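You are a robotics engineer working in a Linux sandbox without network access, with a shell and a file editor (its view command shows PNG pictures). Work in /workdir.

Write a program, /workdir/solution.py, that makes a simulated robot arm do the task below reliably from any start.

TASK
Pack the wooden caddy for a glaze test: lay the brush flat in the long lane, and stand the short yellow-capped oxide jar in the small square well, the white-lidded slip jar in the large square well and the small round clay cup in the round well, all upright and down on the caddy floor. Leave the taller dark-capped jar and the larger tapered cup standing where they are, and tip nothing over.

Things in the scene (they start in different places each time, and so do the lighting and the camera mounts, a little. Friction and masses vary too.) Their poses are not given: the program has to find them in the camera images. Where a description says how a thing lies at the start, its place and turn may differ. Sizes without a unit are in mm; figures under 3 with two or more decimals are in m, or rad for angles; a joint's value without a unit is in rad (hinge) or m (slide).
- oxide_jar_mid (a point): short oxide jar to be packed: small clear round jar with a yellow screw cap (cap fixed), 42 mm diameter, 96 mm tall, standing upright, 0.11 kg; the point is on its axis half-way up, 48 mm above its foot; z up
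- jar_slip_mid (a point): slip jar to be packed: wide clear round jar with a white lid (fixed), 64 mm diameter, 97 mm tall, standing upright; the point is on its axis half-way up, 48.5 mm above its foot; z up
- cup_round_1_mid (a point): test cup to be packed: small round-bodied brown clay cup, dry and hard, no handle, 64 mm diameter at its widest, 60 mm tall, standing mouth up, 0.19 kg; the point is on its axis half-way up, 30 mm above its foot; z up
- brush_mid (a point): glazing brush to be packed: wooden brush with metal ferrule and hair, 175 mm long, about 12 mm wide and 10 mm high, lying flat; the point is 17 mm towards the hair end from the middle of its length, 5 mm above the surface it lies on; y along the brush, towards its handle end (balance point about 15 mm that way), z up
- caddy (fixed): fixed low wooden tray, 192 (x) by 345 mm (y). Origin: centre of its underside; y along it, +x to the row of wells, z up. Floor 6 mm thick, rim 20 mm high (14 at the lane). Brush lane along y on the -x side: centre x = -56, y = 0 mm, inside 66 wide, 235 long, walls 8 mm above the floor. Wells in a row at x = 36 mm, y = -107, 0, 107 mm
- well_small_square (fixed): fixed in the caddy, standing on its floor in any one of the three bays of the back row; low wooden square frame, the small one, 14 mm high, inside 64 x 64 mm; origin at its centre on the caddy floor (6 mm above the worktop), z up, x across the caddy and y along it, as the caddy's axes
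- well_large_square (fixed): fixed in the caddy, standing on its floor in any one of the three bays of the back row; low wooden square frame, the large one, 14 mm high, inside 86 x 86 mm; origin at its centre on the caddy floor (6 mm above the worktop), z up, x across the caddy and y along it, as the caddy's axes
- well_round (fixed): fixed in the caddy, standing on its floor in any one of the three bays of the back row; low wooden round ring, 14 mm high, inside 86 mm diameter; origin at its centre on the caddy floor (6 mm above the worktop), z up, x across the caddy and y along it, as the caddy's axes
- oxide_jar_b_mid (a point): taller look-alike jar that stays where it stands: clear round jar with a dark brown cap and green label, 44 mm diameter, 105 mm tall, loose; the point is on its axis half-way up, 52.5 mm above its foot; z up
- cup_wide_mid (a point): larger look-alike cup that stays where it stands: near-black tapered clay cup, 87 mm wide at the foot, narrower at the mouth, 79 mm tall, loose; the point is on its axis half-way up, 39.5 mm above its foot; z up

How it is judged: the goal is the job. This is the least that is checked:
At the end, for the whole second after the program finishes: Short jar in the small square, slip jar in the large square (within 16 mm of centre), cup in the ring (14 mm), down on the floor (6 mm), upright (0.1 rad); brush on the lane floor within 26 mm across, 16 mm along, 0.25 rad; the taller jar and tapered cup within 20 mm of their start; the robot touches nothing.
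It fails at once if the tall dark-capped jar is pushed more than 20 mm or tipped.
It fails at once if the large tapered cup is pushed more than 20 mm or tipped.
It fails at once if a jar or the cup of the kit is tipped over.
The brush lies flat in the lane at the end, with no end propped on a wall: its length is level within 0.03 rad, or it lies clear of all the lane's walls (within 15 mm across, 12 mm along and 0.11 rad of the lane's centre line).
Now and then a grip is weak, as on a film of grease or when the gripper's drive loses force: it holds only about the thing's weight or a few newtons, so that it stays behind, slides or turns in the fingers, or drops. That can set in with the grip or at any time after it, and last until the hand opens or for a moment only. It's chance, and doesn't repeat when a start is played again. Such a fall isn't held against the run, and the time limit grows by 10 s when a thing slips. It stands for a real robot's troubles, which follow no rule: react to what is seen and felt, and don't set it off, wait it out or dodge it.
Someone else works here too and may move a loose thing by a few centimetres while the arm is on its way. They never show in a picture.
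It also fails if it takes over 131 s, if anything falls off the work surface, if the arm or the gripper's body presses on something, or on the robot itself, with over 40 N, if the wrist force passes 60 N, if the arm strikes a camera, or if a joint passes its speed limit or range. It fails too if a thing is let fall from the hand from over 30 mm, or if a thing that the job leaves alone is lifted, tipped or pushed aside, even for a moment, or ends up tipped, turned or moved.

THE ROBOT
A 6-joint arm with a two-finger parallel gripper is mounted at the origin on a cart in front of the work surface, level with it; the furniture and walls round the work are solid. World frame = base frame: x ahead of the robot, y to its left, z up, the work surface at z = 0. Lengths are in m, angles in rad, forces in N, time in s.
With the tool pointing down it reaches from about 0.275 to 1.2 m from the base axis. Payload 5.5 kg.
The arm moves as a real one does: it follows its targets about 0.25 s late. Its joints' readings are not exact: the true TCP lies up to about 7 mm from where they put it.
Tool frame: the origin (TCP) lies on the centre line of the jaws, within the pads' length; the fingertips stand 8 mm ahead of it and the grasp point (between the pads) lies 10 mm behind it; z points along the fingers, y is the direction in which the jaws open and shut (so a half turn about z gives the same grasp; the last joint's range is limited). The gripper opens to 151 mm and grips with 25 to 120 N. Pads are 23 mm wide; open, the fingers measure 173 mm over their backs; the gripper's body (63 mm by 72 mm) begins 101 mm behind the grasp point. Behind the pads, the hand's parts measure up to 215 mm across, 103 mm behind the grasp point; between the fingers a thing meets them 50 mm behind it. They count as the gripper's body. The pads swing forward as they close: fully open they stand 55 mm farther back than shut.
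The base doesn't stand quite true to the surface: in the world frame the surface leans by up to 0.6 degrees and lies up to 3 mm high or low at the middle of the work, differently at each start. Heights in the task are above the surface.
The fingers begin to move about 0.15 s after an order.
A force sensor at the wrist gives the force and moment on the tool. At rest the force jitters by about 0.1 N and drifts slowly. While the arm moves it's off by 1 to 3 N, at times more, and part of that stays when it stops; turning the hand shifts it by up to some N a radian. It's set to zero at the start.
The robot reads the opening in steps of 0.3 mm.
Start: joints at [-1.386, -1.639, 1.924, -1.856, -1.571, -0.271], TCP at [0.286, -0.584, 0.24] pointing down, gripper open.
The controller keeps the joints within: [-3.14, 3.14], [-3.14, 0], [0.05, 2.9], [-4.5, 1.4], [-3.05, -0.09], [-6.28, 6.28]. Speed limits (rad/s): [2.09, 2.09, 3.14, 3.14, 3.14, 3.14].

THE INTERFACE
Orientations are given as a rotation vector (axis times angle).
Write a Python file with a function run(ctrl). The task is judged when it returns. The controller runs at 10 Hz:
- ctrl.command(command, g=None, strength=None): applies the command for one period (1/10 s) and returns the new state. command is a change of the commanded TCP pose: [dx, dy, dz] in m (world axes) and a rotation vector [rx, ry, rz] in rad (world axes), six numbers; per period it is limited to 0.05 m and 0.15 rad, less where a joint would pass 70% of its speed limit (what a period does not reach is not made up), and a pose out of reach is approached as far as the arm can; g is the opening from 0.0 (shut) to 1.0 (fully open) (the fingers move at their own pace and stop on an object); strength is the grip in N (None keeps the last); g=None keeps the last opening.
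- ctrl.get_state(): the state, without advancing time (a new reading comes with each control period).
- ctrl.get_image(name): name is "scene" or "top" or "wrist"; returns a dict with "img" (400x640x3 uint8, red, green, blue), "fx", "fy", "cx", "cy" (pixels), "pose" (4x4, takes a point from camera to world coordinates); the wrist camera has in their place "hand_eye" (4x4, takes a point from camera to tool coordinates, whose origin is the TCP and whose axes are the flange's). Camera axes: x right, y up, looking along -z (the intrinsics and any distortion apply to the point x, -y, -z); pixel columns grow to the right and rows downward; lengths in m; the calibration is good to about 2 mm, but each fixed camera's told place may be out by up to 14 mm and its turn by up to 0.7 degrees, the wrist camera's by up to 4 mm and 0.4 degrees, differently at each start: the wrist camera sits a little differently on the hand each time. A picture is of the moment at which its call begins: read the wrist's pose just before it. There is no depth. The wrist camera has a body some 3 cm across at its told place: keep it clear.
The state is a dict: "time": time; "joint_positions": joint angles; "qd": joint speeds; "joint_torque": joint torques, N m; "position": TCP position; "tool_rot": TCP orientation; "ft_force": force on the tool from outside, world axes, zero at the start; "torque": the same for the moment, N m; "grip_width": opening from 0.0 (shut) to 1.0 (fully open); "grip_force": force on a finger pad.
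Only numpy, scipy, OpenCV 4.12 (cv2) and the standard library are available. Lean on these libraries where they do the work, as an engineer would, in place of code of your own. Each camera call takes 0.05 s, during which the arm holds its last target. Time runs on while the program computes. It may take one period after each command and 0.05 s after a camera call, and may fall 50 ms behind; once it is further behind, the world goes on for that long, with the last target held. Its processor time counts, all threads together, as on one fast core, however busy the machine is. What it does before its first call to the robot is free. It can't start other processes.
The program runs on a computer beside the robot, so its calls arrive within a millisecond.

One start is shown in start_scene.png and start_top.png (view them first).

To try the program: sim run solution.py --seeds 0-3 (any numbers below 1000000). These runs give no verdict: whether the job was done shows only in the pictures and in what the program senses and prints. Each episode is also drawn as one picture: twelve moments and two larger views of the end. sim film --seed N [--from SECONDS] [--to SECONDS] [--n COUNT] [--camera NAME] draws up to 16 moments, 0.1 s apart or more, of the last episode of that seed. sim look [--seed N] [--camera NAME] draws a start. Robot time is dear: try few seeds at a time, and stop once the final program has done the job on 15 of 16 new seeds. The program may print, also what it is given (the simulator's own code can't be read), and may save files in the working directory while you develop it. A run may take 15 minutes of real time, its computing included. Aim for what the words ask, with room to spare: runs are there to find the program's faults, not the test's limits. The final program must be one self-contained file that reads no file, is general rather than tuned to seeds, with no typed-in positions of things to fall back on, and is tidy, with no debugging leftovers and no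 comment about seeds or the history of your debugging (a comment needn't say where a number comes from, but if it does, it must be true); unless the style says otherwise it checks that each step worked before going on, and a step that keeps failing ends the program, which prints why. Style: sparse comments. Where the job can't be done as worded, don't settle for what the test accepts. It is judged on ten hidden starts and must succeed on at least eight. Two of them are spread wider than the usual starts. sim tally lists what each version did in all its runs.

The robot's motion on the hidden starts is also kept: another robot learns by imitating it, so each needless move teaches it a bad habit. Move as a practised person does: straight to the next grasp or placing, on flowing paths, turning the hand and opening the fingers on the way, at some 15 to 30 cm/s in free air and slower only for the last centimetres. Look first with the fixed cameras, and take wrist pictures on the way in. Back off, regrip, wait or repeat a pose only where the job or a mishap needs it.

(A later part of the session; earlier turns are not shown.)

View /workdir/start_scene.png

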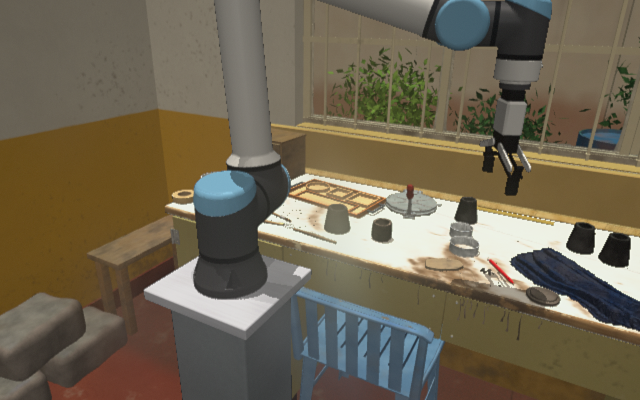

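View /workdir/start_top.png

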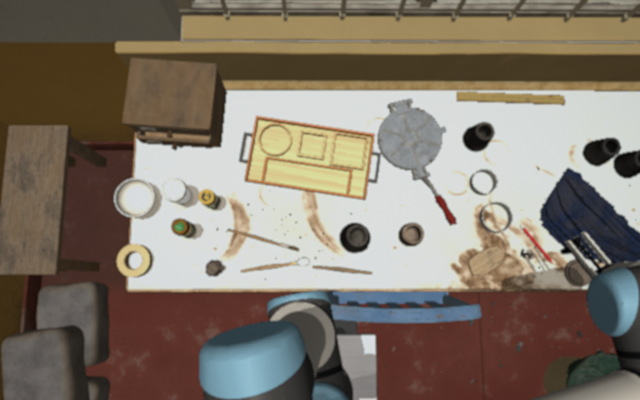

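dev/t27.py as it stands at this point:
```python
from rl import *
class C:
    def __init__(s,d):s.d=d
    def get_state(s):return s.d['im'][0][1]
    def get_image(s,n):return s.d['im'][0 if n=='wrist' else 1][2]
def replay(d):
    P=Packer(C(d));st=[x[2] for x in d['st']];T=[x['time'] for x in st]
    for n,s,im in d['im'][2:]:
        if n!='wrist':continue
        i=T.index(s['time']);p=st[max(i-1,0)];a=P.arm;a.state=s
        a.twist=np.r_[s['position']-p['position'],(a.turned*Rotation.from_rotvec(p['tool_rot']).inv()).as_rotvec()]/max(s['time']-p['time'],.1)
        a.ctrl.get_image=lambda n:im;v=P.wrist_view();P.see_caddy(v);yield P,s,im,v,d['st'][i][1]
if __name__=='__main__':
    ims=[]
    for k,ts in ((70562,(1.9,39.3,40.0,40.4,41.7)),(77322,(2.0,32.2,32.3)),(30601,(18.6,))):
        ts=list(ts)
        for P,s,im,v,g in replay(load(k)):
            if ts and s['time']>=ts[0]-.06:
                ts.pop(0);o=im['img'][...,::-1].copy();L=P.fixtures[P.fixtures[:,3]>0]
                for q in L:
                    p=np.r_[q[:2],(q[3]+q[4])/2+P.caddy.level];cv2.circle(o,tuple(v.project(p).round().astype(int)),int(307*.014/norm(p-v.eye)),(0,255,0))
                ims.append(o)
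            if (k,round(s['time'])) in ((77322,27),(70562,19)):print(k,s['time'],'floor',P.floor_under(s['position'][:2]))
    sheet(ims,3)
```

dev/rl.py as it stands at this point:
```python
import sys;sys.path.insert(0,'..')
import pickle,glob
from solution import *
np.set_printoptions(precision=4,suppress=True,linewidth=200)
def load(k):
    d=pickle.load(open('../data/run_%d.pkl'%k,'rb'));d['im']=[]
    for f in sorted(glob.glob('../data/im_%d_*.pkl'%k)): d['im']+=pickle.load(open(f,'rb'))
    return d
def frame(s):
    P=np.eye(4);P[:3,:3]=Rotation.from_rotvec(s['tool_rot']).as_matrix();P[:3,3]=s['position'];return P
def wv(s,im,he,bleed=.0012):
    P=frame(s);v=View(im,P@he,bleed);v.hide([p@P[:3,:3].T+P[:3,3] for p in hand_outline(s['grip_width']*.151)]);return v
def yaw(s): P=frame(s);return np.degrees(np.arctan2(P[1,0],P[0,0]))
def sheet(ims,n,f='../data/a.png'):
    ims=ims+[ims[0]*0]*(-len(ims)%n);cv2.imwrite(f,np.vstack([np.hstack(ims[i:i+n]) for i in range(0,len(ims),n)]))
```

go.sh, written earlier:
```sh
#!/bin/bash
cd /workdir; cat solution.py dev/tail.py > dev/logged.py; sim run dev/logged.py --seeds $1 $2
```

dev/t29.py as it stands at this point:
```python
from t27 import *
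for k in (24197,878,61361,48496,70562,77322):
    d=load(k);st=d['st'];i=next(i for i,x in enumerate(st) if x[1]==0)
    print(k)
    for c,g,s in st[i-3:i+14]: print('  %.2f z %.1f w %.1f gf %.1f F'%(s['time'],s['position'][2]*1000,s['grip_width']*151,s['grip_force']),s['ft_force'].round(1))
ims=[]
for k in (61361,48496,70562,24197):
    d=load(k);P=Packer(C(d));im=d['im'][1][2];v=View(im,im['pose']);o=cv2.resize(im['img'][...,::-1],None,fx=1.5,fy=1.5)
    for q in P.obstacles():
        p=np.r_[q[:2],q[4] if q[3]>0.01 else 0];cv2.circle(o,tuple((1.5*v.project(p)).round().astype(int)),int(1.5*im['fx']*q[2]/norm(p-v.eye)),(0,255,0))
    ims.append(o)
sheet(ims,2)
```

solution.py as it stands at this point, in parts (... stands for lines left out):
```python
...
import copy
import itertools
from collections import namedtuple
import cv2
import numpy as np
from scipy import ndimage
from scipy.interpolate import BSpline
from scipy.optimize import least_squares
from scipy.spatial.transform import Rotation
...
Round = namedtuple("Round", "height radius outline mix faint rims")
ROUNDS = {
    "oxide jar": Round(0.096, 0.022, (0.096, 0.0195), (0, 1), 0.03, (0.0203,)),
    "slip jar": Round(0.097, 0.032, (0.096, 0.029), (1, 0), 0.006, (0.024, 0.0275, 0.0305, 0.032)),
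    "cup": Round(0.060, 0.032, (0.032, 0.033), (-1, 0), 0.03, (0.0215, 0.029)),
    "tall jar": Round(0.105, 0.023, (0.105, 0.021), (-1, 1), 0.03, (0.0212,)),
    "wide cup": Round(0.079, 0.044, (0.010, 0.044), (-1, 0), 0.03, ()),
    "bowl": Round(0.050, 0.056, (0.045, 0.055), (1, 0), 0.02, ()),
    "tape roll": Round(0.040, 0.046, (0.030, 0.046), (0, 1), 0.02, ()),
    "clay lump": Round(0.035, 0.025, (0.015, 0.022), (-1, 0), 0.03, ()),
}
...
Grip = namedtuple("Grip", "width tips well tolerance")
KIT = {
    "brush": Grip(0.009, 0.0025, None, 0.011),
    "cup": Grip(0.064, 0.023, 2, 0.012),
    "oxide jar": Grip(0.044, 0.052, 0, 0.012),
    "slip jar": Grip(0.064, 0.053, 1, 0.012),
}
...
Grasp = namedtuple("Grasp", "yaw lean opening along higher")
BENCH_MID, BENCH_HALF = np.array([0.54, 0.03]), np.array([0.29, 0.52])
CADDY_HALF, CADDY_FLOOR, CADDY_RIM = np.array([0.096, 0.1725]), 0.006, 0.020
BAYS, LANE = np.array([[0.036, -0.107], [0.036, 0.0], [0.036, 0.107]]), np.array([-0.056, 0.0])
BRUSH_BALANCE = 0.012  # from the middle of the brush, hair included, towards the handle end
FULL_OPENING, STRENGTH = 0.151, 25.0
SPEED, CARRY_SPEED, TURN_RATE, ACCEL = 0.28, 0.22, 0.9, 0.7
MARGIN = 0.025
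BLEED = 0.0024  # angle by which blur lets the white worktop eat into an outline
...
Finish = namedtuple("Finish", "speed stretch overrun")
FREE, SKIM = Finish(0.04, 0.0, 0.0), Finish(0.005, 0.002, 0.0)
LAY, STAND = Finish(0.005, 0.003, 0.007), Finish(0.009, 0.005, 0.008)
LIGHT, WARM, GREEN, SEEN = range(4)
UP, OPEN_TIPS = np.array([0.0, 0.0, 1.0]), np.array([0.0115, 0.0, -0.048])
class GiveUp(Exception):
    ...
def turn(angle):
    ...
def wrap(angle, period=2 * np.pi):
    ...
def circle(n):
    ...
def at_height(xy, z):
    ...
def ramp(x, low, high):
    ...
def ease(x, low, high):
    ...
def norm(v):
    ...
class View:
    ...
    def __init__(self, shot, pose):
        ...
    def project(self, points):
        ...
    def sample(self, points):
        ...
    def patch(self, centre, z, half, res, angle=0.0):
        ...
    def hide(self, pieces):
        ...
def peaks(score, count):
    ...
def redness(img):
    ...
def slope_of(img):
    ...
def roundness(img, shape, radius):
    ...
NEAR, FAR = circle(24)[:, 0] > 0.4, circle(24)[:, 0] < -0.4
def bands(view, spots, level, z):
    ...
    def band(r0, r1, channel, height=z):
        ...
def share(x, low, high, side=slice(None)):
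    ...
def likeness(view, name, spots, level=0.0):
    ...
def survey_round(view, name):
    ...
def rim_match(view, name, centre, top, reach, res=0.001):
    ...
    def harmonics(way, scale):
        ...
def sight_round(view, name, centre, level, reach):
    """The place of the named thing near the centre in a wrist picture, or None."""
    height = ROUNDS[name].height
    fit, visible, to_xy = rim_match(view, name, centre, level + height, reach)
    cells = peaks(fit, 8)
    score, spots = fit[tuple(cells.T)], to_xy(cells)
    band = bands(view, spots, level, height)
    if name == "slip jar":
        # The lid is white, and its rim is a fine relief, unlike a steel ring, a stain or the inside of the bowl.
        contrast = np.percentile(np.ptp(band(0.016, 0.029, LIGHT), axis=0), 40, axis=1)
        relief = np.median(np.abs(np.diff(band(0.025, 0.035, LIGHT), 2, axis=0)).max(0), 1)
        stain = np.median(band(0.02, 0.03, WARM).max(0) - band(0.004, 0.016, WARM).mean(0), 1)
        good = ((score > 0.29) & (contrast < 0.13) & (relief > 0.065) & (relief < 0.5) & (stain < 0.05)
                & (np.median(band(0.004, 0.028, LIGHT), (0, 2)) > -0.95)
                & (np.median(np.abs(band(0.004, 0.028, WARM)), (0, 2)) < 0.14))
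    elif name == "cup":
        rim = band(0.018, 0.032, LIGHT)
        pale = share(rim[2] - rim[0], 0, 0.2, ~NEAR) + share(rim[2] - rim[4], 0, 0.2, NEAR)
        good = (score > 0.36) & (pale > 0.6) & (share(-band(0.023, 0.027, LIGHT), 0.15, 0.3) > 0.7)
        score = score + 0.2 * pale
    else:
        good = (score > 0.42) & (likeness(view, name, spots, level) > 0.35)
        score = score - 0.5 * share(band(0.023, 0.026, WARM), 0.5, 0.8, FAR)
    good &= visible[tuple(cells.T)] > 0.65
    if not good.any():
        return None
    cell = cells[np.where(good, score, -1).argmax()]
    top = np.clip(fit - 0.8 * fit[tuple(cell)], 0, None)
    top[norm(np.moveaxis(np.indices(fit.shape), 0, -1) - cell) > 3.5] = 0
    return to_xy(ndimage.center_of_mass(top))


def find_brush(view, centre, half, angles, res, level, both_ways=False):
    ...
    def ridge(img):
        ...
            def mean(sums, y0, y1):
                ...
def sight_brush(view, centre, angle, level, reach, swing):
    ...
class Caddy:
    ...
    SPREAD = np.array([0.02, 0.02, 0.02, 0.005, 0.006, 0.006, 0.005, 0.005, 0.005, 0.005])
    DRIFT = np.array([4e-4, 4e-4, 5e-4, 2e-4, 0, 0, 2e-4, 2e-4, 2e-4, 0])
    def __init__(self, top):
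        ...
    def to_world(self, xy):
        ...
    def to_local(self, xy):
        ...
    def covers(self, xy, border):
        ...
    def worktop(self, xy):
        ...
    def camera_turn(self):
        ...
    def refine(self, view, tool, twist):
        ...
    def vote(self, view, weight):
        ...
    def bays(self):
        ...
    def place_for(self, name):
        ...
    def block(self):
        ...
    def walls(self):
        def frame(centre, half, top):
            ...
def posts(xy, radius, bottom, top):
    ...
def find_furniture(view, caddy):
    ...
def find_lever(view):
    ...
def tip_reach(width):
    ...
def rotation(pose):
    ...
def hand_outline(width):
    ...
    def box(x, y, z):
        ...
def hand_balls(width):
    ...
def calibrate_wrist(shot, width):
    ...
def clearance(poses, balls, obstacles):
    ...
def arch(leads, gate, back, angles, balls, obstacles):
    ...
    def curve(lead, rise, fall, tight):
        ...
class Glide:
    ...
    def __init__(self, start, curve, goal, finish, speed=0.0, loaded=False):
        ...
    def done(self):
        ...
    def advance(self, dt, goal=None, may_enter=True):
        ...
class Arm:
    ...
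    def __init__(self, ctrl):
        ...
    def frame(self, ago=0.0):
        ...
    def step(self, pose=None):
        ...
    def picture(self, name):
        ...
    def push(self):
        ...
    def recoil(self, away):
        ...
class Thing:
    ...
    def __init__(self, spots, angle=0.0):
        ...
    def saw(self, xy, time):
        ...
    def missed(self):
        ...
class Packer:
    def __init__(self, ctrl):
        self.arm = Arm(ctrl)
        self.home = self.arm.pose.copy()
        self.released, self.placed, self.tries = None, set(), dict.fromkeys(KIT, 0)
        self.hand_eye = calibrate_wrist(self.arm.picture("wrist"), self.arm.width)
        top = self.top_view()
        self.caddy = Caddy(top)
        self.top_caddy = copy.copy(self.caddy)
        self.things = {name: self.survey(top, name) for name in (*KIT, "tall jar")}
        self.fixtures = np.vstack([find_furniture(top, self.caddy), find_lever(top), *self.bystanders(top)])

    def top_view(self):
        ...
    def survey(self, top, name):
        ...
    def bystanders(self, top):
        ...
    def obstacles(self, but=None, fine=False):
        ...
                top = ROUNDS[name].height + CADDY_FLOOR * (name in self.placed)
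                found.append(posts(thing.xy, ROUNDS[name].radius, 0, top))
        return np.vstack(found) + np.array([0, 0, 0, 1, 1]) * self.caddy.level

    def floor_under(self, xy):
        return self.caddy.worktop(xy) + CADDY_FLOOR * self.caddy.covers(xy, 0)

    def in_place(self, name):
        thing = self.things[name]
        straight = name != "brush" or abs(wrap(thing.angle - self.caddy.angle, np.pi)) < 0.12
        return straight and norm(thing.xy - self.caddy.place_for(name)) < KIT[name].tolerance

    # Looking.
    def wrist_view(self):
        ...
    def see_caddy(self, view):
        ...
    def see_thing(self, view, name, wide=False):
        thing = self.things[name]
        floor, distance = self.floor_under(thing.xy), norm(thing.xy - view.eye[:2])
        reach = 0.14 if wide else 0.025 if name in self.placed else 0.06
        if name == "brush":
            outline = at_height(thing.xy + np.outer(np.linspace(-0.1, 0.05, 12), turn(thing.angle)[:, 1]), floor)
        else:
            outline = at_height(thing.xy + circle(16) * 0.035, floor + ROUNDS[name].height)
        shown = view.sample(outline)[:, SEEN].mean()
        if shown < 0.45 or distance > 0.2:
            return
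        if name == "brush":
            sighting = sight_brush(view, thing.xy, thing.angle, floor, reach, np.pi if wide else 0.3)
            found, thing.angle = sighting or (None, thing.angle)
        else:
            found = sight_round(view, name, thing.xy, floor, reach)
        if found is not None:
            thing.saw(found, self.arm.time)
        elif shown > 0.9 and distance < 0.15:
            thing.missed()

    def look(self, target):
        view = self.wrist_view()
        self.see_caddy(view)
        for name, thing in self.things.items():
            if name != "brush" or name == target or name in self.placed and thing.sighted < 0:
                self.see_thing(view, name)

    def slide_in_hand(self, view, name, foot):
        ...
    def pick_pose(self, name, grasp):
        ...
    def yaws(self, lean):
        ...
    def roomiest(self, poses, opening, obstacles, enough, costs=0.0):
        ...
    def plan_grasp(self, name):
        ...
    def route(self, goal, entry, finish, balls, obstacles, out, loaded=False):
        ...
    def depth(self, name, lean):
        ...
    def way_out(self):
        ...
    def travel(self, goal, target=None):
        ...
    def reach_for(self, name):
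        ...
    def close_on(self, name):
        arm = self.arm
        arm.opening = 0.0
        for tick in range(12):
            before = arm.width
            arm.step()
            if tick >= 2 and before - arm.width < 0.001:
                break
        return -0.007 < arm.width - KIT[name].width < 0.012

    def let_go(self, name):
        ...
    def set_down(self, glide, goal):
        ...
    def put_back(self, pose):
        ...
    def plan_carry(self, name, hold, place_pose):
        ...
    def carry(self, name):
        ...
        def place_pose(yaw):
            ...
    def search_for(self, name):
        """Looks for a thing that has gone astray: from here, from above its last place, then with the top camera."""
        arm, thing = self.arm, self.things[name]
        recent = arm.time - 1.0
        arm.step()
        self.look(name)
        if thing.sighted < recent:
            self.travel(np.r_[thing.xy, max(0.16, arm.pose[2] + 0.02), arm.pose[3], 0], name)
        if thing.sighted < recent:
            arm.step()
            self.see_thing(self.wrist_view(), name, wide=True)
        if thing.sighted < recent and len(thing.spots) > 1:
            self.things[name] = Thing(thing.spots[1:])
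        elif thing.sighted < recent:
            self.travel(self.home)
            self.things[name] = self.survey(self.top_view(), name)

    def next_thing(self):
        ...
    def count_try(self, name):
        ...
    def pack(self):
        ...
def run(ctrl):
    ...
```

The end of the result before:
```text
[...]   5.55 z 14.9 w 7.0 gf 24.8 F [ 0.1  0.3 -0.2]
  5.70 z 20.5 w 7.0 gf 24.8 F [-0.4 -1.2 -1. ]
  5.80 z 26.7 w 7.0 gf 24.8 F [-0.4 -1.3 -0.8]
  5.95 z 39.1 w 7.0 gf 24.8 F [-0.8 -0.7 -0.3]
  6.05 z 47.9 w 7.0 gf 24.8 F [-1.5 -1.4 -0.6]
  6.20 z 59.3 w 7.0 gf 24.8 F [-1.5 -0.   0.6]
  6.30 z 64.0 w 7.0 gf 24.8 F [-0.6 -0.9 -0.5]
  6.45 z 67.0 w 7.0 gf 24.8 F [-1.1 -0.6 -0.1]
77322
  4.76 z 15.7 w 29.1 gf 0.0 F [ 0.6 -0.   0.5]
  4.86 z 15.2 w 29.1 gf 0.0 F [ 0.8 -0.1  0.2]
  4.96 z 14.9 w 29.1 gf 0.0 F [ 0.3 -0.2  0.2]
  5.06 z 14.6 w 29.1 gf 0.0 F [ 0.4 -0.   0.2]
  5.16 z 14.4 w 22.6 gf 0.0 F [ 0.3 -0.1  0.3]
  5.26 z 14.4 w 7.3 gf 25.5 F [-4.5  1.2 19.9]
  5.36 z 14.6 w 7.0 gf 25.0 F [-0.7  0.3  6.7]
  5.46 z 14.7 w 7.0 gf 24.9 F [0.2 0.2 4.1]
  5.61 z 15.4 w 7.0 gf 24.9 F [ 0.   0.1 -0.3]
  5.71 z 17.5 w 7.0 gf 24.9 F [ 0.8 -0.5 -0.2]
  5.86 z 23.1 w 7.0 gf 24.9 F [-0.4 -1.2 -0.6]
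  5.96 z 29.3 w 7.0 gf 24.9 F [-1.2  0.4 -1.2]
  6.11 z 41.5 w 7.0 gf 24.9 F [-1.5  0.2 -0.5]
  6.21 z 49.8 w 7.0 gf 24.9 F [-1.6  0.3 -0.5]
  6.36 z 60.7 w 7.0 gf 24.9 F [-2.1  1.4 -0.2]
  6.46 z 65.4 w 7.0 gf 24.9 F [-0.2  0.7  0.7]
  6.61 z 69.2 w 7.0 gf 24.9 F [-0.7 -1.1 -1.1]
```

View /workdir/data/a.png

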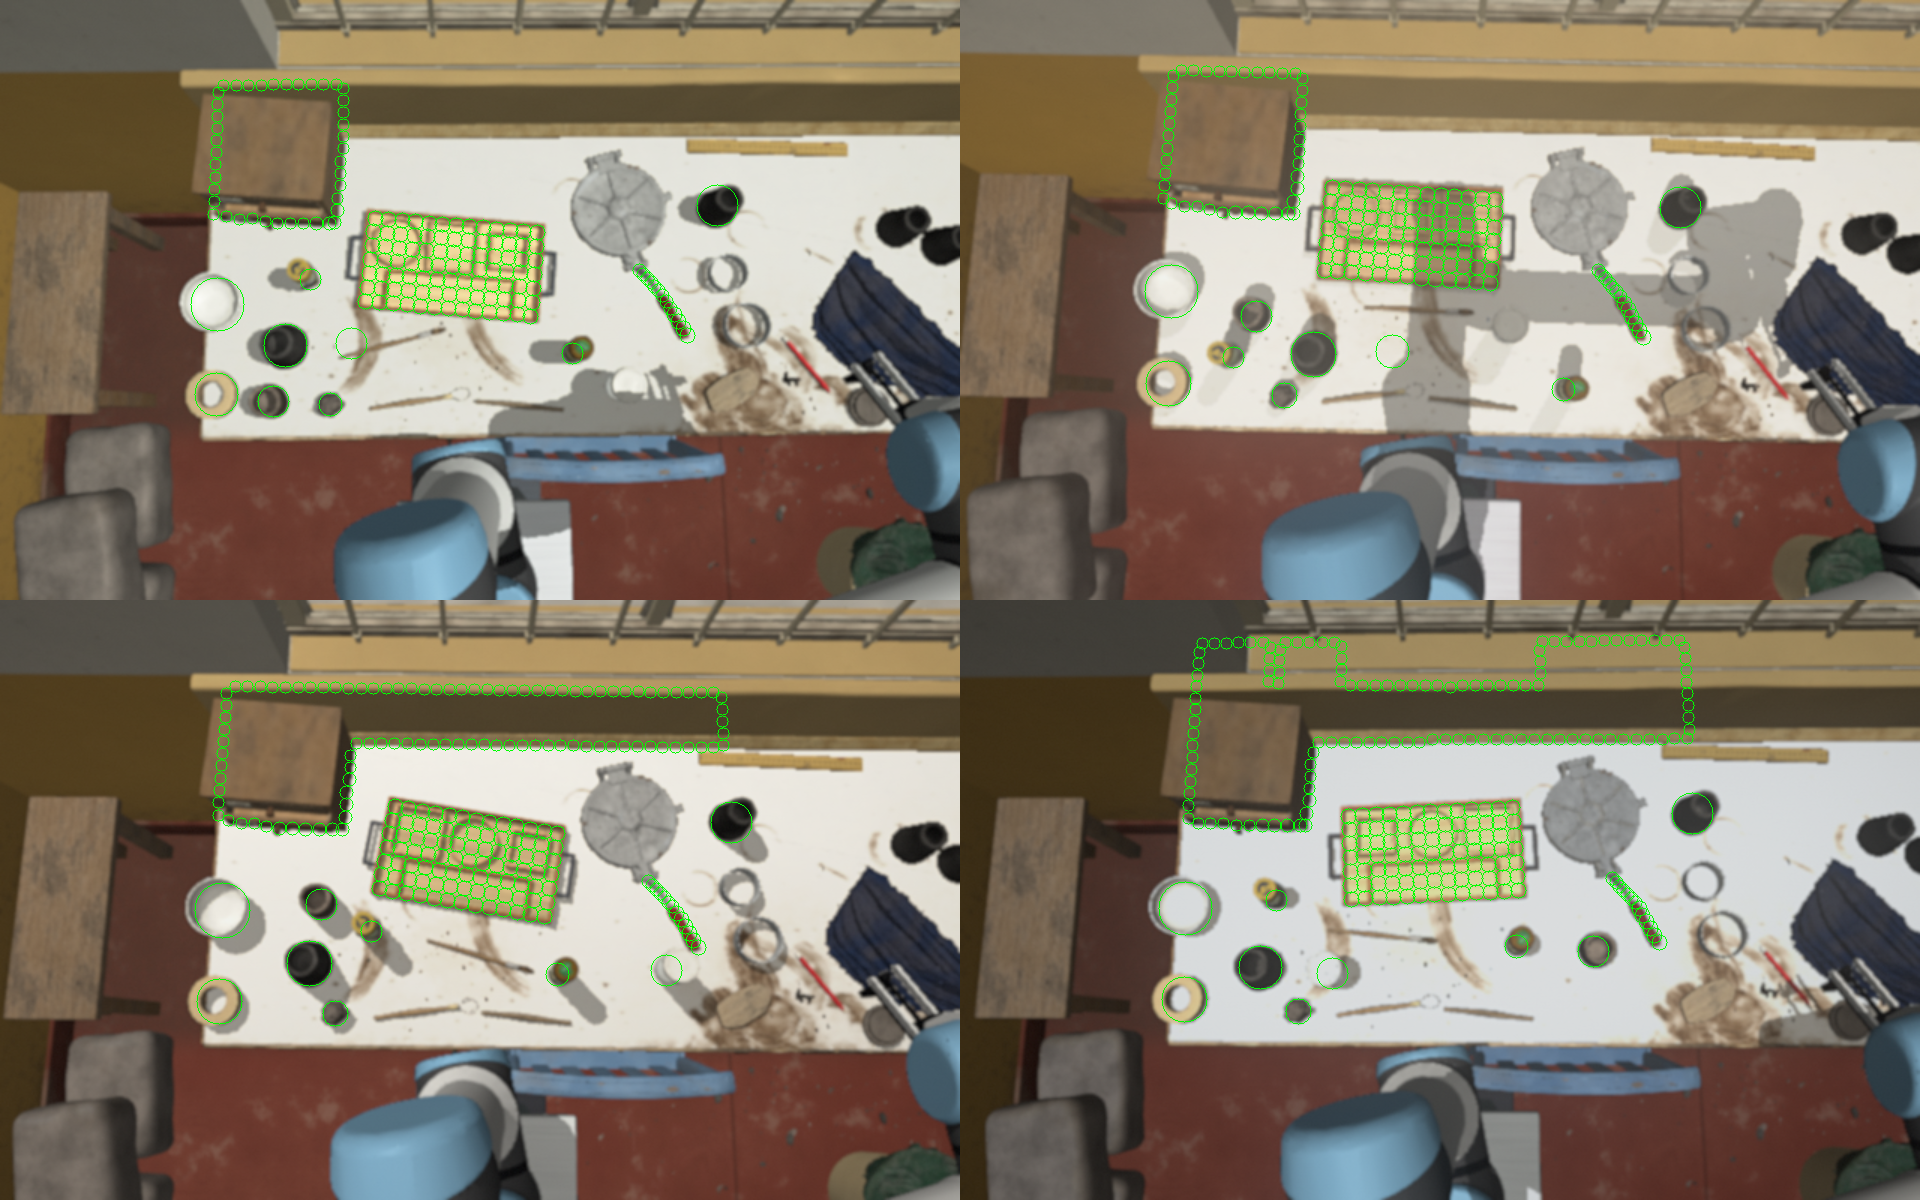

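```bash
cd /workdir && python - <<'E'
s=open('solution.py').read()
def rep(a,b):
    global s
    assert s.count(a)==1,(s.count(a),a)
    s=s.replace(a,b)
rep('''        good = ((score > 0.29) & (contrast < 0.13) & (relief > 0.065) & (relief < 0.5) & (stain < 0.05)
                & (np.median(band(0.004, 0.028, LIGHT), (0, 2)) > -0.95)
                & (np.median(np.abs(band(0.004, 0.028, WARM)), (0, 2)) < 0.14))
''','''        white = ((np.median(band(0.004, 0.028, LIGHT), (0, 2)) > -0.75)
                 & (np.median(np.abs(band(0.004, 0.028, WARM)), (0, 2)) < 0.16))
        on_wood = share(band(0.036, 0.042, WARM), 0.1, 0.2) > 0.6
        good = (score > 0.29) & white & (on_wood | (contrast < 0.13) & (relief > 0.065) & (stain < 0.03 + 0.3 * relief))
''')
rep('''        self.fixtures = np.vstack([find_furniture(top, self.caddy), find_lever(top), *self.bystanders(top)])
''','''        self.ruled_out = np.vstack([np.zeros((0, 5)), *self.bystanders(top)])
        self.fixtures = np.vstack([find_furniture(top, self.caddy), find_lever(top), self.ruled_out])
''')
rep('''        if found is not None:
            thing.saw(found, self.arm.time)
''','''        if found is not None and (name == "brush" or self.possible(found)):
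            thing.saw(found, self.arm.time)
''')
rep('''    def in_place(self, name):''','''    def possible(self, xy):
        return (norm(self.ruled_out[:, :2] - xy) > self.ruled_out[:, 2]).all()

    def in_place(self, name):''')
rep('''            if name != "brush" or name == target or name in self.placed and thing.sighted < 0:
                self.see_thing(view, name)
''','''            if name in self.placed:
                wanted = thing.sighted < 0 or not self.in_place(name)
            else:
                wanted = name in ROUNDS or name == target
            if wanted:
                self.see_thing(view, name)
''')
rep('''        if thing.sighted < recent and len(thing.spots) > 1:
            self.things[name] = Thing(thing.spots[1:])
        elif thing.sighted < recent:
            self.travel(self.home)
''','''        if thing.sighted >= recent:
            return
        if name in self.placed:
            raise GiveUp(f"the {name} was set down in the caddy but cannot be seen there")
        others = [spot for spot in thing.spots[1:] if self.possible(spot)]
        if others:
            self.things[name] = Thing(others)
        else:
            self.travel(self.home)
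''')
rep('''                break
        return -0.007 < arm.width - KIT[name].width < 0.012
''','''                break
        if name != "brush" and arm.width < 0.003:
            self.ruled_out = np.vstack([self.ruled_out, posts(self.things[name].xy, 0.015, 0, 0)])
            self.things[name].sighted = -np.inf
        return -0.007 < arm.width - KIT[name].width < 0.012
''')
open('solution.py','w').write(s)
E
cd dev; sed -i 's/^g=g0.*/g=g0\&(F[:,1]>-.75)\&(F[:,5]<.03+.3*F[:,4])/' t26.py; python t26.py | head -40
```

```text
fit light warm ptp relief stain tint stain2
[[ 0.3193 -0.513   0.0025  0.0209  0.0701  0.0025 -0.0423  0.0039]
 [ 0.3598 -0.424   0.0051  0.03    0.0908  0.0048 -0.0092  0.0048]
 [ 0.4129 -0.0155  0.0154  0.0559  0.1633  0.0097  0.0039  0.009 ]
 [ 0.5121  0.045   0.0492  0.1322  0.3894  0.0781  0.0641  0.077 ]
 [ 0.5447  0.0563  0.0935  0.2742  0.4624  0.1012  0.2461  0.0858]]
[[ 0.3247 -0.4431  0.0022  0.022   0.1521  0.0055  0.001   0.0022]
 [ 0.3498 -0.3567  0.0025  0.0241  0.1829  0.0103  0.0022  0.0061]
 [ 0.4798  0.0015  0.0131  0.0879  0.3822  0.0242  0.0164  0.0137]
 [ 0.5815  0.0571  0.0443  0.2483  0.5911  0.0772  0.0545  0.0585]
 [ 0.6094  0.0605  0.1521  0.2882  0.6771  0.0989  0.085   0.0839]]
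70562 10 10 10 [ 0.4156 -0.0146  0.0109  0.072   0.1416  0.0098  0.0032  0.0076]
45348 17 16 16 [ 0.4295 -0.3926  0.0334  0.0454  0.1384  0.009   0.0028  0.0085]
24197 6 4 4 [ 0.403  -0.2679  0.0348  0.0444  0.4059  0.0267  0.0281  0.0209]
30601 10 7 10 [ 0.403  -0.0084  0.0185  0.0382  0.1984  0.0713  0.0507  0.0713]
77322 3 3 3 [0.5312 0.0507 0.0305 0.1058 0.3309 0.0498 0.0272 0.042 ]
878 5 3 3 [ 0.4126 -0.0056  0.0053  0.0563  0.1356  0.0113  0.003   0.0103]
48496 10 10 10 [ 0.3889 -0.3066  0.0256  0.0577  0.1287  0.0073  0.0033  0.0073]
61361 5 5 5 [0.4936 0.0126 0.0058 0.0847 0.1752 0.0063 0.0045 0.0059]
81080 2 2 2 [0.4675 0.0214 0.0076 0.1079 0.2038 0.0119 0.0074 0.0082]
38586 2 2 2 [ 0.4467 -0.4209  0.0252  0.0386  0.1889  0.0052  0.0038  0.0064]
81080 18.4 [0.52 0.3 ] [ 0.292 -0.873  0.028  0.061  0.646 -0.002 -0.007  0.   ] False
81080 19.6 [0.5  0.32] [ 0.33  -0.906  0.029  0.054  0.525  0.005  0.02   0.005] False
81080 19.9 [0.5  0.32] [ 0.304 -0.882  0.029  0.054  0.592 -0.     0.016  0.   ] False
81080 20.0 [0.5  0.32] [ 0.302 -0.879  0.031  0.053  0.632 -0.002  0.011  0.   ] False
81080 20.2 [0.5  0.32] [ 0.291 -0.88   0.023  0.057  0.647  0.003  0.015  0.004] False
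48496 1.5 [ 0.54 -0.49] [ 0.409 -0.416  0.006  0.1    0.247  0.     0.002  0.001] True
45348 0.7 [ 0.32 -0.72] [ 0.577 -0.541  0.127  0.106  0.45   0.006  0.003  0.007] True
70562 24.3 [ 0.55 -0.37] [ 0.303 -0.029  0.004  0.125  0.119  0.079  0.038  0.086] False
70562 24.6 [ 0.55 -0.37] [ 0.292 -0.025  0.006  0.114  0.122  0.074  0.035  0.094] False
878 10.1 [0.52 0.44] [ 0.474  0.021  0.003  0.121  0.109  0.009 -0.001  0.008] True
```

```bash
cd /workdir && python - <<'E'
s=open('solution.py').read()
a='''            if name in self.placed:
                wanted = thing.sighted < 0 or not self.in_place(name)
            else:
                wanted = name in ROUNDS or name == target
            if wanted:
                self.see_thing(view, name)
'''
b='''            in_doubt = (thing.sighted < 0 or not self.in_place(name)) if name in self.placed else name in ROUNDS
            if in_doubt or name == target:
                self.see_thing(view, name)
'''
assert a in s
open('solution.py','w').write(s.replace(a,b))
E
dev/go.sh 100-103
```

```text
seed 100: stopped at 30.97 s: the force at the wrist passed 60 N (30.97 s, 0.5 s of it while the program computed)
  peaks (forces smoothed over 0.04 s; joint_speed as a share of its limit): {'wrist_N': 65.69, 'joint_speed': 0.24}
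  printed:
    4.0 reach cup True [ 467.9 -154.2   30. ] [-81.   0.] lvl 0.4
    4.5   closed True 61.2 24.7
    5.1   stop z 36.7 push [ 0.2 -0.9 -2.1] gap 0.0
    6.0   stop z 34.9 push [ 0.3 -0.1 -0.1] gap -0.2
    6.0   carry False lvl 0.4 Fz [2. 3. 2. 2. 2. 2. 2. 2. 2.] gf 0.0 slides [1.2, 5.0]
    the cup slipped in the hand
    6.8 reach cup True [ 468.  -154.1   30.4] [-81.   0.] lvl 0.4
    7.3   closed True 61.2 24.8
    10.8   stop z 32.9 push [ 0.2 -1.3  3.2] gap 1.1
    11.2   carry True lvl 1.8 Fz [-2. -1. -1.  1.  2. 13. -0.  1.  1.] gf 27.1 slides [1.2, 5.0, 1.1, 1.5, 1.6, 1.6, 0.7, 0.9]
    13.7 reach oxide jar True [464.2 240.4  62.3] [-81.   0.] lvl 1.3
    14.2   closed True 45.3 25.9
    18.0   stop z 64.2 push [-2.3  1.8  8.4] gap -0.0
    18.4   carry True lvl 0.6 Fz [-1. -1. -0. -1.  8. 14.  4.  0.  1.] gf 25.9 slides [-0.7, -0.5, -0.1, -1.5, -3.4, -3.9, -2.5]
    21.5 reach slip jar True [470.5 351.   58. ] [-31.   0.] lvl 0.3
    22.0   closed False 57.0 26.3
    the slip jar slipped in the hand
    24.1 reach slip jar True [467.8 354.1  56.7] [-41.   0.] lvl 0.3
    24.6   closed True 58.9 25.7
    29.4   stop z 57.9 push [-1.   1.7  3.8] gap -1.8
    29.8   carry True lvl 0.9 Fz [-3. -4. -4. -4.  0.  4. -2.  0.  0.] gf 35.3 slides [-0.3, 0.1, 0.2, 1.0, 1.7, -2.5, -3.4, -3.1]
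    29.8     arch gap [11.7  3.4  3.4] apex 141.4 cpu 0.01
    log 95926
seed 101: ran (32.89 s, 0.44 s of it while the program computed)
  peaks (forces smoothed over 0.04 s; joint_speed as a share of its limit): {'wrist_N': 17.3, 'joint_speed': 0.41}
  printed:
    5.0 reach brush True [433.6 113.4  14.7] [-88.   0.] lvl 4.5
    5.5   closed True 5.0 24.4
    5.5     arch gap [18.2 11.9 11.9] apex 71.2 cpu 0.00
    8.1   stop z 22.4 push [-1.1  0.1  4.4] gap 2.2
    8.5   carry True lvl 4.0 Fz [-1. -0.  0. -0.  4. 10.  3.  0.  0.] gf 23.7 slides []
    10.9 reach cup True [570.5 292.9  34.2] [-138.    0.] lvl 3.6
    11.4   closed True 61.5 25.8
    14.2   stop z 35.1 push [-2.4  0.8  9.8] gap 1.9
    14.6   carry True lvl 3.2 Fz [-2. -2. -2. -2.  8. 15.  4. -0. -0.] gf 27.0 slides [3.3, 3.3, 3.3, 3.3, 3.4]
    17.1 reach oxide jar True [465.7 382.8  62.1] [-128.    0.] lvl 2.7
    17.5   closed True 46.9 25.4
    22.2   stop z 67.6 push [-2.1  1.  12.1] gap 0.9
    22.6   carry True lvl 3.1 Fz [-1. -0. -0. -0. 12. 18.  7.  0.  0.] gf 25.9 slides [-6.0, -6.0, -6.0, -6.0, -6.0, -6.0, -6.0, -4.9]
    25.2 reach slip jar True [ 357.  -235.8   61.9] [-128.    0.] lvl 3.1
    25.7   closed True 62.0 25.1
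    30.1   stop z 64.9 push [-1.4 -0.3  8.6] gap 1.4
    30.5   carry True lvl 3.1 Fz [-3. -3. -3. -3.  5. 12.  3.  0. -0.] gf 27.3 slides [2.8, 3.1, 1.2, 2.9, 3.5, 3.4, 1.1, 3.0]
    the caddy is packed
    state [ 5.963e+02  3.200e+01  2.820e+01  2.900e+00  9.800e+00 -3.600e+00
     -1.200e+00 -5.000e-01  3.900e+00 -5.000e-01] bays (0, 1, 2) [42.14 46.84]
    final {'brush': ([0.4, -0.4], 8.7), 'cup': ([1.0, 1.3], 14.8), 'oxide jar': ([4.5, 5.3], 22.8), 'slip jar': ([0.2, -1.2], 30.7)}
    log 77183
seed 102: ran (31.01 s, 0.46 s of it while the program computed)
  peaks (forces smoothed over 0.04 s; joint_speed as a share of its limit): {'wrist_N': 15.06, 'joint_speed': 0.36}; upsets: ['oxide_jar was moved 26 mm at 2.6 s']
  printed:
    5.2 reach brush True [439.1 159.1  15.9] [-89.   0.] lvl 4.7
    5.6   closed True 6.1 24.5
    5.6     arch gap [17. 12. 12.] apex 71.6 cpu 0.06
    8.4   stop z 21.7 push [-0.4  0.3  2.5] gap 2.3
    8.8   carry True lvl 3.1 Fz [-0. -1. -0. -0.  2.  9.  1.  0.  0.] gf 23.5 slides []
    10.9 reach cup True [497.5 277.8  32.9] [-94.   0.] lvl 3.0
    11.4   closed True 60.9 24.9
    14.4   stop z 34.9 push [-1.5 -0.1  6.7] gap 1.6
    14.8   carry True lvl 2.4 Fz [-2. -2. -2. -2.  5. 13.  3.  0.  0.] gf 27.0 slides [2.0, 2.2, 2.1, 2.2, 2.3]
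    17.2 reach oxide jar True [432.8   3.6  63.5] [-94.   0.] lvl 2.4
    17.7   closed True 40.5 26.2
    21.0   stop z 65.5 push [-0.4 -0.1  2.8] gap -0.0
    21.4   carry True lvl 2.7 Fz [-1. -1. -1. -1.  2.  2. -1.  0.  0.] gf 15.8 slides [0.7, 1.0, 0.9, 0.9, 0.8]
    24.3 reach slip jar True [ 449.5 -261.9   58.9] [-84.   0.] lvl 2.6
    24.8   closed True 62.0 25.3
    28.2   stop z 62.8 push [-3.1  0.6 12.5] gap 0.9
    28.6   carry True lvl 2.4 Fz [-4. -4. -4. -4.  9. 15.  6.  0.  0.] gf 27.4 slides [None, 2.1, 2.8, 3.0, 2.4, 2.3]
    the caddy is packed
    state [ 6.318e+02  4.890e+01 -7.150e+01  2.200e+00  3.400e+00  5.900e+00
      1.100e+00 -2.600e+00  1.500e+00 -4.000e-01] bays (1, 0, 2) [34.43 37.85]
    final {'brush': ([-0.8, 0.2], 9.0), 'cup': ([-0.7, 0.9], 15.0), 'oxide jar': ([-0.5, -0.4], 21.6), 'slip jar': ([0.7, -0.4], 28.8)}
    log 86584
seed 103: ran (37.29 s, 0.44 s of it while the program computed)
  peaks (forces smoothed over 0.04 s; joint_speed as a share of its limit): {'wrist_N': 30.41, 'joint_speed': 0.47}; upsets: ['oxide_jar was moved 18 mm at 3.4 s']
  printed:
    5.1 reach brush True [441.4  39.9  12.2] [-130.    0.] lvl 2.4
    5.5   closed True 7.3 25.0
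    5.5     arch gap [39.8 11.7 11.7] apex 133.3 cpu 0.02
    9.4   stop z 19.4 push [-2.4  0.8  7.4] gap -0.0
    9.8   carry True lvl 3.2 Fz [ 0.  0. -0.  0.  7. 13.  4. -0.  0.] gf 25.0 slides []
    12.6 reach cup True [325.  369.8  31.8] [-83.   0.] lvl 3.3
    13.1   closed True 61.2 25.1
    13.6   stop z 36.8 push [ 0.7 -0.2 -2.7] gap 0.0
    14.3   stop z 37.5 push [-5.1 -2.9 24.4] gap 0.7
    14.4   carry False lvl 3.3 Fz [-1. -0. -1. -2. -3. -3. -2. 22. 31.] gf 0.0 slides [1.2, 4.5]
    the cup slipped in the hand
    15.1 reach cup True [325.7 370.4  32.2] [-83.   0.] lvl 3.3
    15.6   closed True 61.2 24.8
    20.6   stop z 35.0 push [-4.3  1.7 16.6] gap 1.8
    21.0   carry True lvl 2.9 Fz [-3. -3. -2. -2. 14. 21.  8. -0.  0.] gf 27.0 slides [1.5, 1.6, 1.8, 1.6, 1.6, 2.1, 1.9, 2.0]
    23.7 reach oxide jar True [532.6 238.8  64.6] [-43.   0.] lvl 2.9
    24.2   closed True 44.7 26.3
    27.5   stop z 67.0 push [-2.5 -0.3 11.2] gap 1.3
    27.9   carry True lvl 2.8 Fz [-1. -1. -1. -2. 10. 16.  5. -1. -0.] gf 25.8 slides [0.5, 0.7, 0.6, 0.8, 1.2, 1.7]
    30.4 reach slip jar True [425.9 239.7  60.4] [-83.   0.] lvl 2.8
    30.9   closed True 62.0 25.2
    34.5   stop z 64.4 push [-2.7  0.4 14.2] gap 1.2
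    34.9   carry True lvl 2.9 Fz [-5. -4. -5. -4.  9. 16.  7.  0.  0.] gf 27.6 slides [0.7, 0.4, 0.5, 0.7, 0.8, -2.2]
    the caddy is packed
    state [ 6.555e+02  3.530e+01  1.171e+02  2.700e+00  5.800e+00  5.000e-01
     -9.000e-01 -1.100e+00  3.000e-01 -1.000e-01] bays (2, 1, 0) [35.71 39.8 ]
    final {'brush': ([0.5, -1.6], 10.0), 'cup': ([1.7, -0.5], 21.2), 'oxide jar': ([0.0, -0.4], 28.1), 'slip jar': ([0.2, 0.1], 35.1)}
    log 83450
seed 100 drawn, picture: /workdir/pics/film_28_100.png
seed 101 drawn, picture: /workdir/pics/film_28_101.png
seed 102 drawn, picture: /workdir/pics/film_28_102.png
seed 103 drawn, picture: /workdir/pics/film_28_103.png
4 run
```

View /workdir/pics/film_28_100.png

```bash
cd /workdir/dev && cat > t30.py <<'E'
from t27 import *
import sys
k=int(sys.argv[1]);d=load(k);ts=[float(x) for x in sys.argv[2:]]
P=Packer(C(d));im=d['im'][1][2];v=View(im,im['pose']);o=im['img'][...,::-1].copy()
print({n:(t.xy.round(3),round(t.angle,2)) for n,t in P.things.items()})
for q in P.obstacles():
    p=np.r_[q[:2],q[4] if q[3]>0.01 else 0];cv2.circle(o,tuple((v.project(p)).round().astype(int)),int(im['fx']*q[2]/norm(p-v.eye)),(0,255,0))
ims=[o]
for t in ts:
    n,s,im=min(d['im'][2:],key=lambda x:abs(x[1]['time']-t));ims.append(cv2.putText(im['img'][...,::-1].copy(),'%.2f'%s['time'],(5,20),0,.7,(0,0,255),2))
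sheet(ims,3)
E
python t30.py 95926 3 20.2 20.8 21.1 23.3 23.7 30.3 30.9
python - <<'E'
from rl import *
d=load(95926)
for c,g,s in d['st']:
    if s['time']>29.2 or 20.9<s['time']<22.6 or 23.8<s['time']<25.5: print('%.2f'%s['time'],(s['position']*1000).round(1),'w %.1f gf %.1f'%(s['grip_width']*151,s['grip_force']),s['ft_force'].round(1))
E
```

View /workdir/data/a.png

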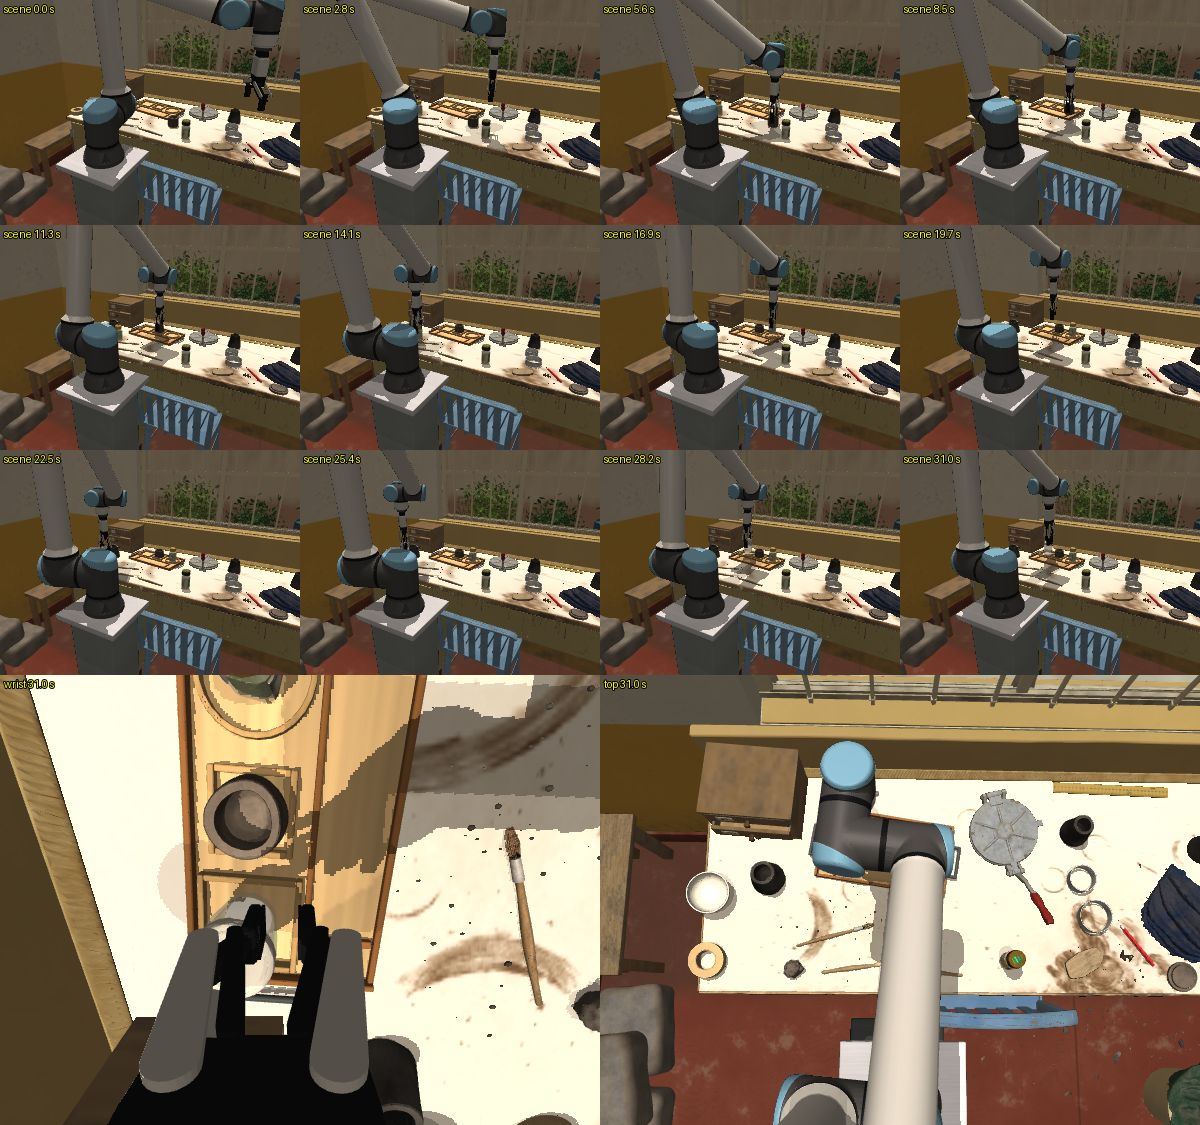

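```text
{'brush': (array([0.62 , 0.046]), np.float64(-0.17)), 'cup': (array([ 0.458, -0.172]), 0.0), 'oxide jar': (array([0.454, 0.218]), 0.0), 'slip jar': (array([0.46 , 0.332]), 0.0), 'tall jar': (array([ 0.348, -0.288]), 0.0)}
21.00 [475.9 342.7 105.2] w 90.0 gf 0.0 [-0.5  1.4  0.2]
21.10 [473.3 347.2  93.8] w 90.0 gf 0.0 [-0.   0.3  0. ]
21.20 [471.9 349.3  82.1] w 90.0 gf 0.0 [-0.5 -0.1  0.1]
21.30 [471.2 350.4  71.8] w 90.0 gf 0.0 [-0.5 -0.2  0.1]
21.40 [470.7 350.8  63.6] w 90.0 gf 0.0 [ 0.   1.1 -1.1]
21.50 [470.5 351.   58. ] w 90.0 gf 0.0 [-0.1  1.2 -0.2]
21.60 [470.4 351.1  54.9] w 90.0 gf 0.0 [-0.1  0.4  0.4]
21.70 [470.3 351.1  53.3] w 83.5 gf 0.0 [0.1 0.5 0.1]
21.80 [470.3 351.2  52.5] w 67.6 gf 0.0 [0.2 0.5 0.2]
21.90 [470.8 351.3  52.6] w 57.0 gf 26.1 [-1.5  0.2  8.1]
22.00 [470.8 351.4  52.6] w 57.0 gf 26.3 [-3.4 -1.2 12.1]
22.10 [470.8 351.4  52.5] w 57.0 gf 26.3 [-2.9 -0.9 12.2]
22.20 [470.6 351.3  52.2] w 63.4 gf 0.0 [-0.1  0.1  0.3]
22.30 [470.3 351.2  51.9] w 79.1 gf 0.0 [-0.   0.1  0.2]
22.40 [470.4 351.2  51.9] w 79.9 gf 0.0 [-0.   0.3  0.2]
22.55 [470.2 351.2  52.1] w 79.9 gf 0.0 [-0.2  0.1 -0.4]
23.85 [468.2 354.2  78.8] w 90.0 gf 0.0 [ 0.8  1.4 -0.5]
23.95 [468.1 354.2  68.8] w 90.0 gf 0.0 [ 0.5  0.7 -0.9]
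24.05 [467.9 354.1  61.3] w 90.0 gf 0.0 [ 1.   0.9 -0.2]
24.15 [467.8 354.1  56.7] w 90.0 gf 0.0 [ 0.7 -0.2 -0.3]
24.25 [467.8 354.1  54.2] w 90.0 gf 0.0 [-0.2  0.2  0.4]
24.35 [467.9 354.1  52.9] w 83.5 gf 0.0 [-0.2 -0.  -0.1]
24.45 [467.9 354.1  52.3] w 67.6 gf 0.0 [-0.  -0.2 -0.2]
24.55 [468.3 354.2  52.5] w 58.9 gf 25.5 [-2.1 -0.9  8. ]
24.65 [468.3 354.2  52.4] w 58.9 gf 25.7 [-3.6 -1.4 11.4]
24.75 [468.1 354.2  52.2] w 56.7 gf 35.7 [0.8 0.4 1.5]
24.90 [467.5 353.9  52.7] w 56.7 gf 35.3 [ 0.2  0.3 -4.2]
25.05 [467.5 353.9  55.9] w 56.7 gf 35.3 [ 0.3 -0.1 -4.7]
25.20 [467.5 353.9  62.6] w 56.7 gf 35.3 [-0.6  0.5 -4.9]
25.35 [467.6 353.9  74.7] w 56.7 gf 35.3 [ 0.2  0.2 -4.7]
29.25 [697.2 148.   58.8] w 56.7 gf 35.3 [ 0.2  0.1 -3.8]
29.35 [697.2 148.   57.9] w 56.7 gf 35.6 [-0.8  1.9  0.1]
29.45 [697.6 148.   57.5] w 56.7 gf 35.7 [-1.9  0.7  3.7]
29.55 [697.5 148.   57.6] w 56.7 gf 35.2 [ 0.6  0.6 -2.1]
29.65 [697.3 148.   57.7] w 63.1 gf 0.0 [0.1 0.4 0.1]
29.75 [697.3 148.1  58.1] w 78.8 gf 0.0 [-0.1  0.2  0.2]
29.85 [697.2 148.   58.4] w 79.9 gf 0.0 [ 0.2  0.3 -0.3]
29.95 [697.2 148.   60.1] w 79.9 gf 0.0 [ 0.5  0.6 -1.2]
30.10 [697.1 148.   67.2] w 79.9 gf 0.0 [ 0.3 -0.  -1.1]
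30.20 [697.1 148.   78.8] w 79.9 gf 0.0 [-0.7 -0.4 -0.8]
30.35 [697.2 147.5 103.6] w 79.9 gf 0.0 [-0.8  0.7  0.8]
30.45 [694.6 145.4 118.5] w 79.9 gf 0.0 [-0.1  0.5  0.1]
30.60 [686.9 139.3 133.1] w 65.7 gf 0.0 [0.3 0.2 1.1]
30.70 [678.1 132.2 133.6] w 49.7 gf 0.0 [-0.   1.   2.3]
30.85 [662.4 119.9 122.8] w 25.7 gf 0.0 [-1.4 -0.7  1.5]
```

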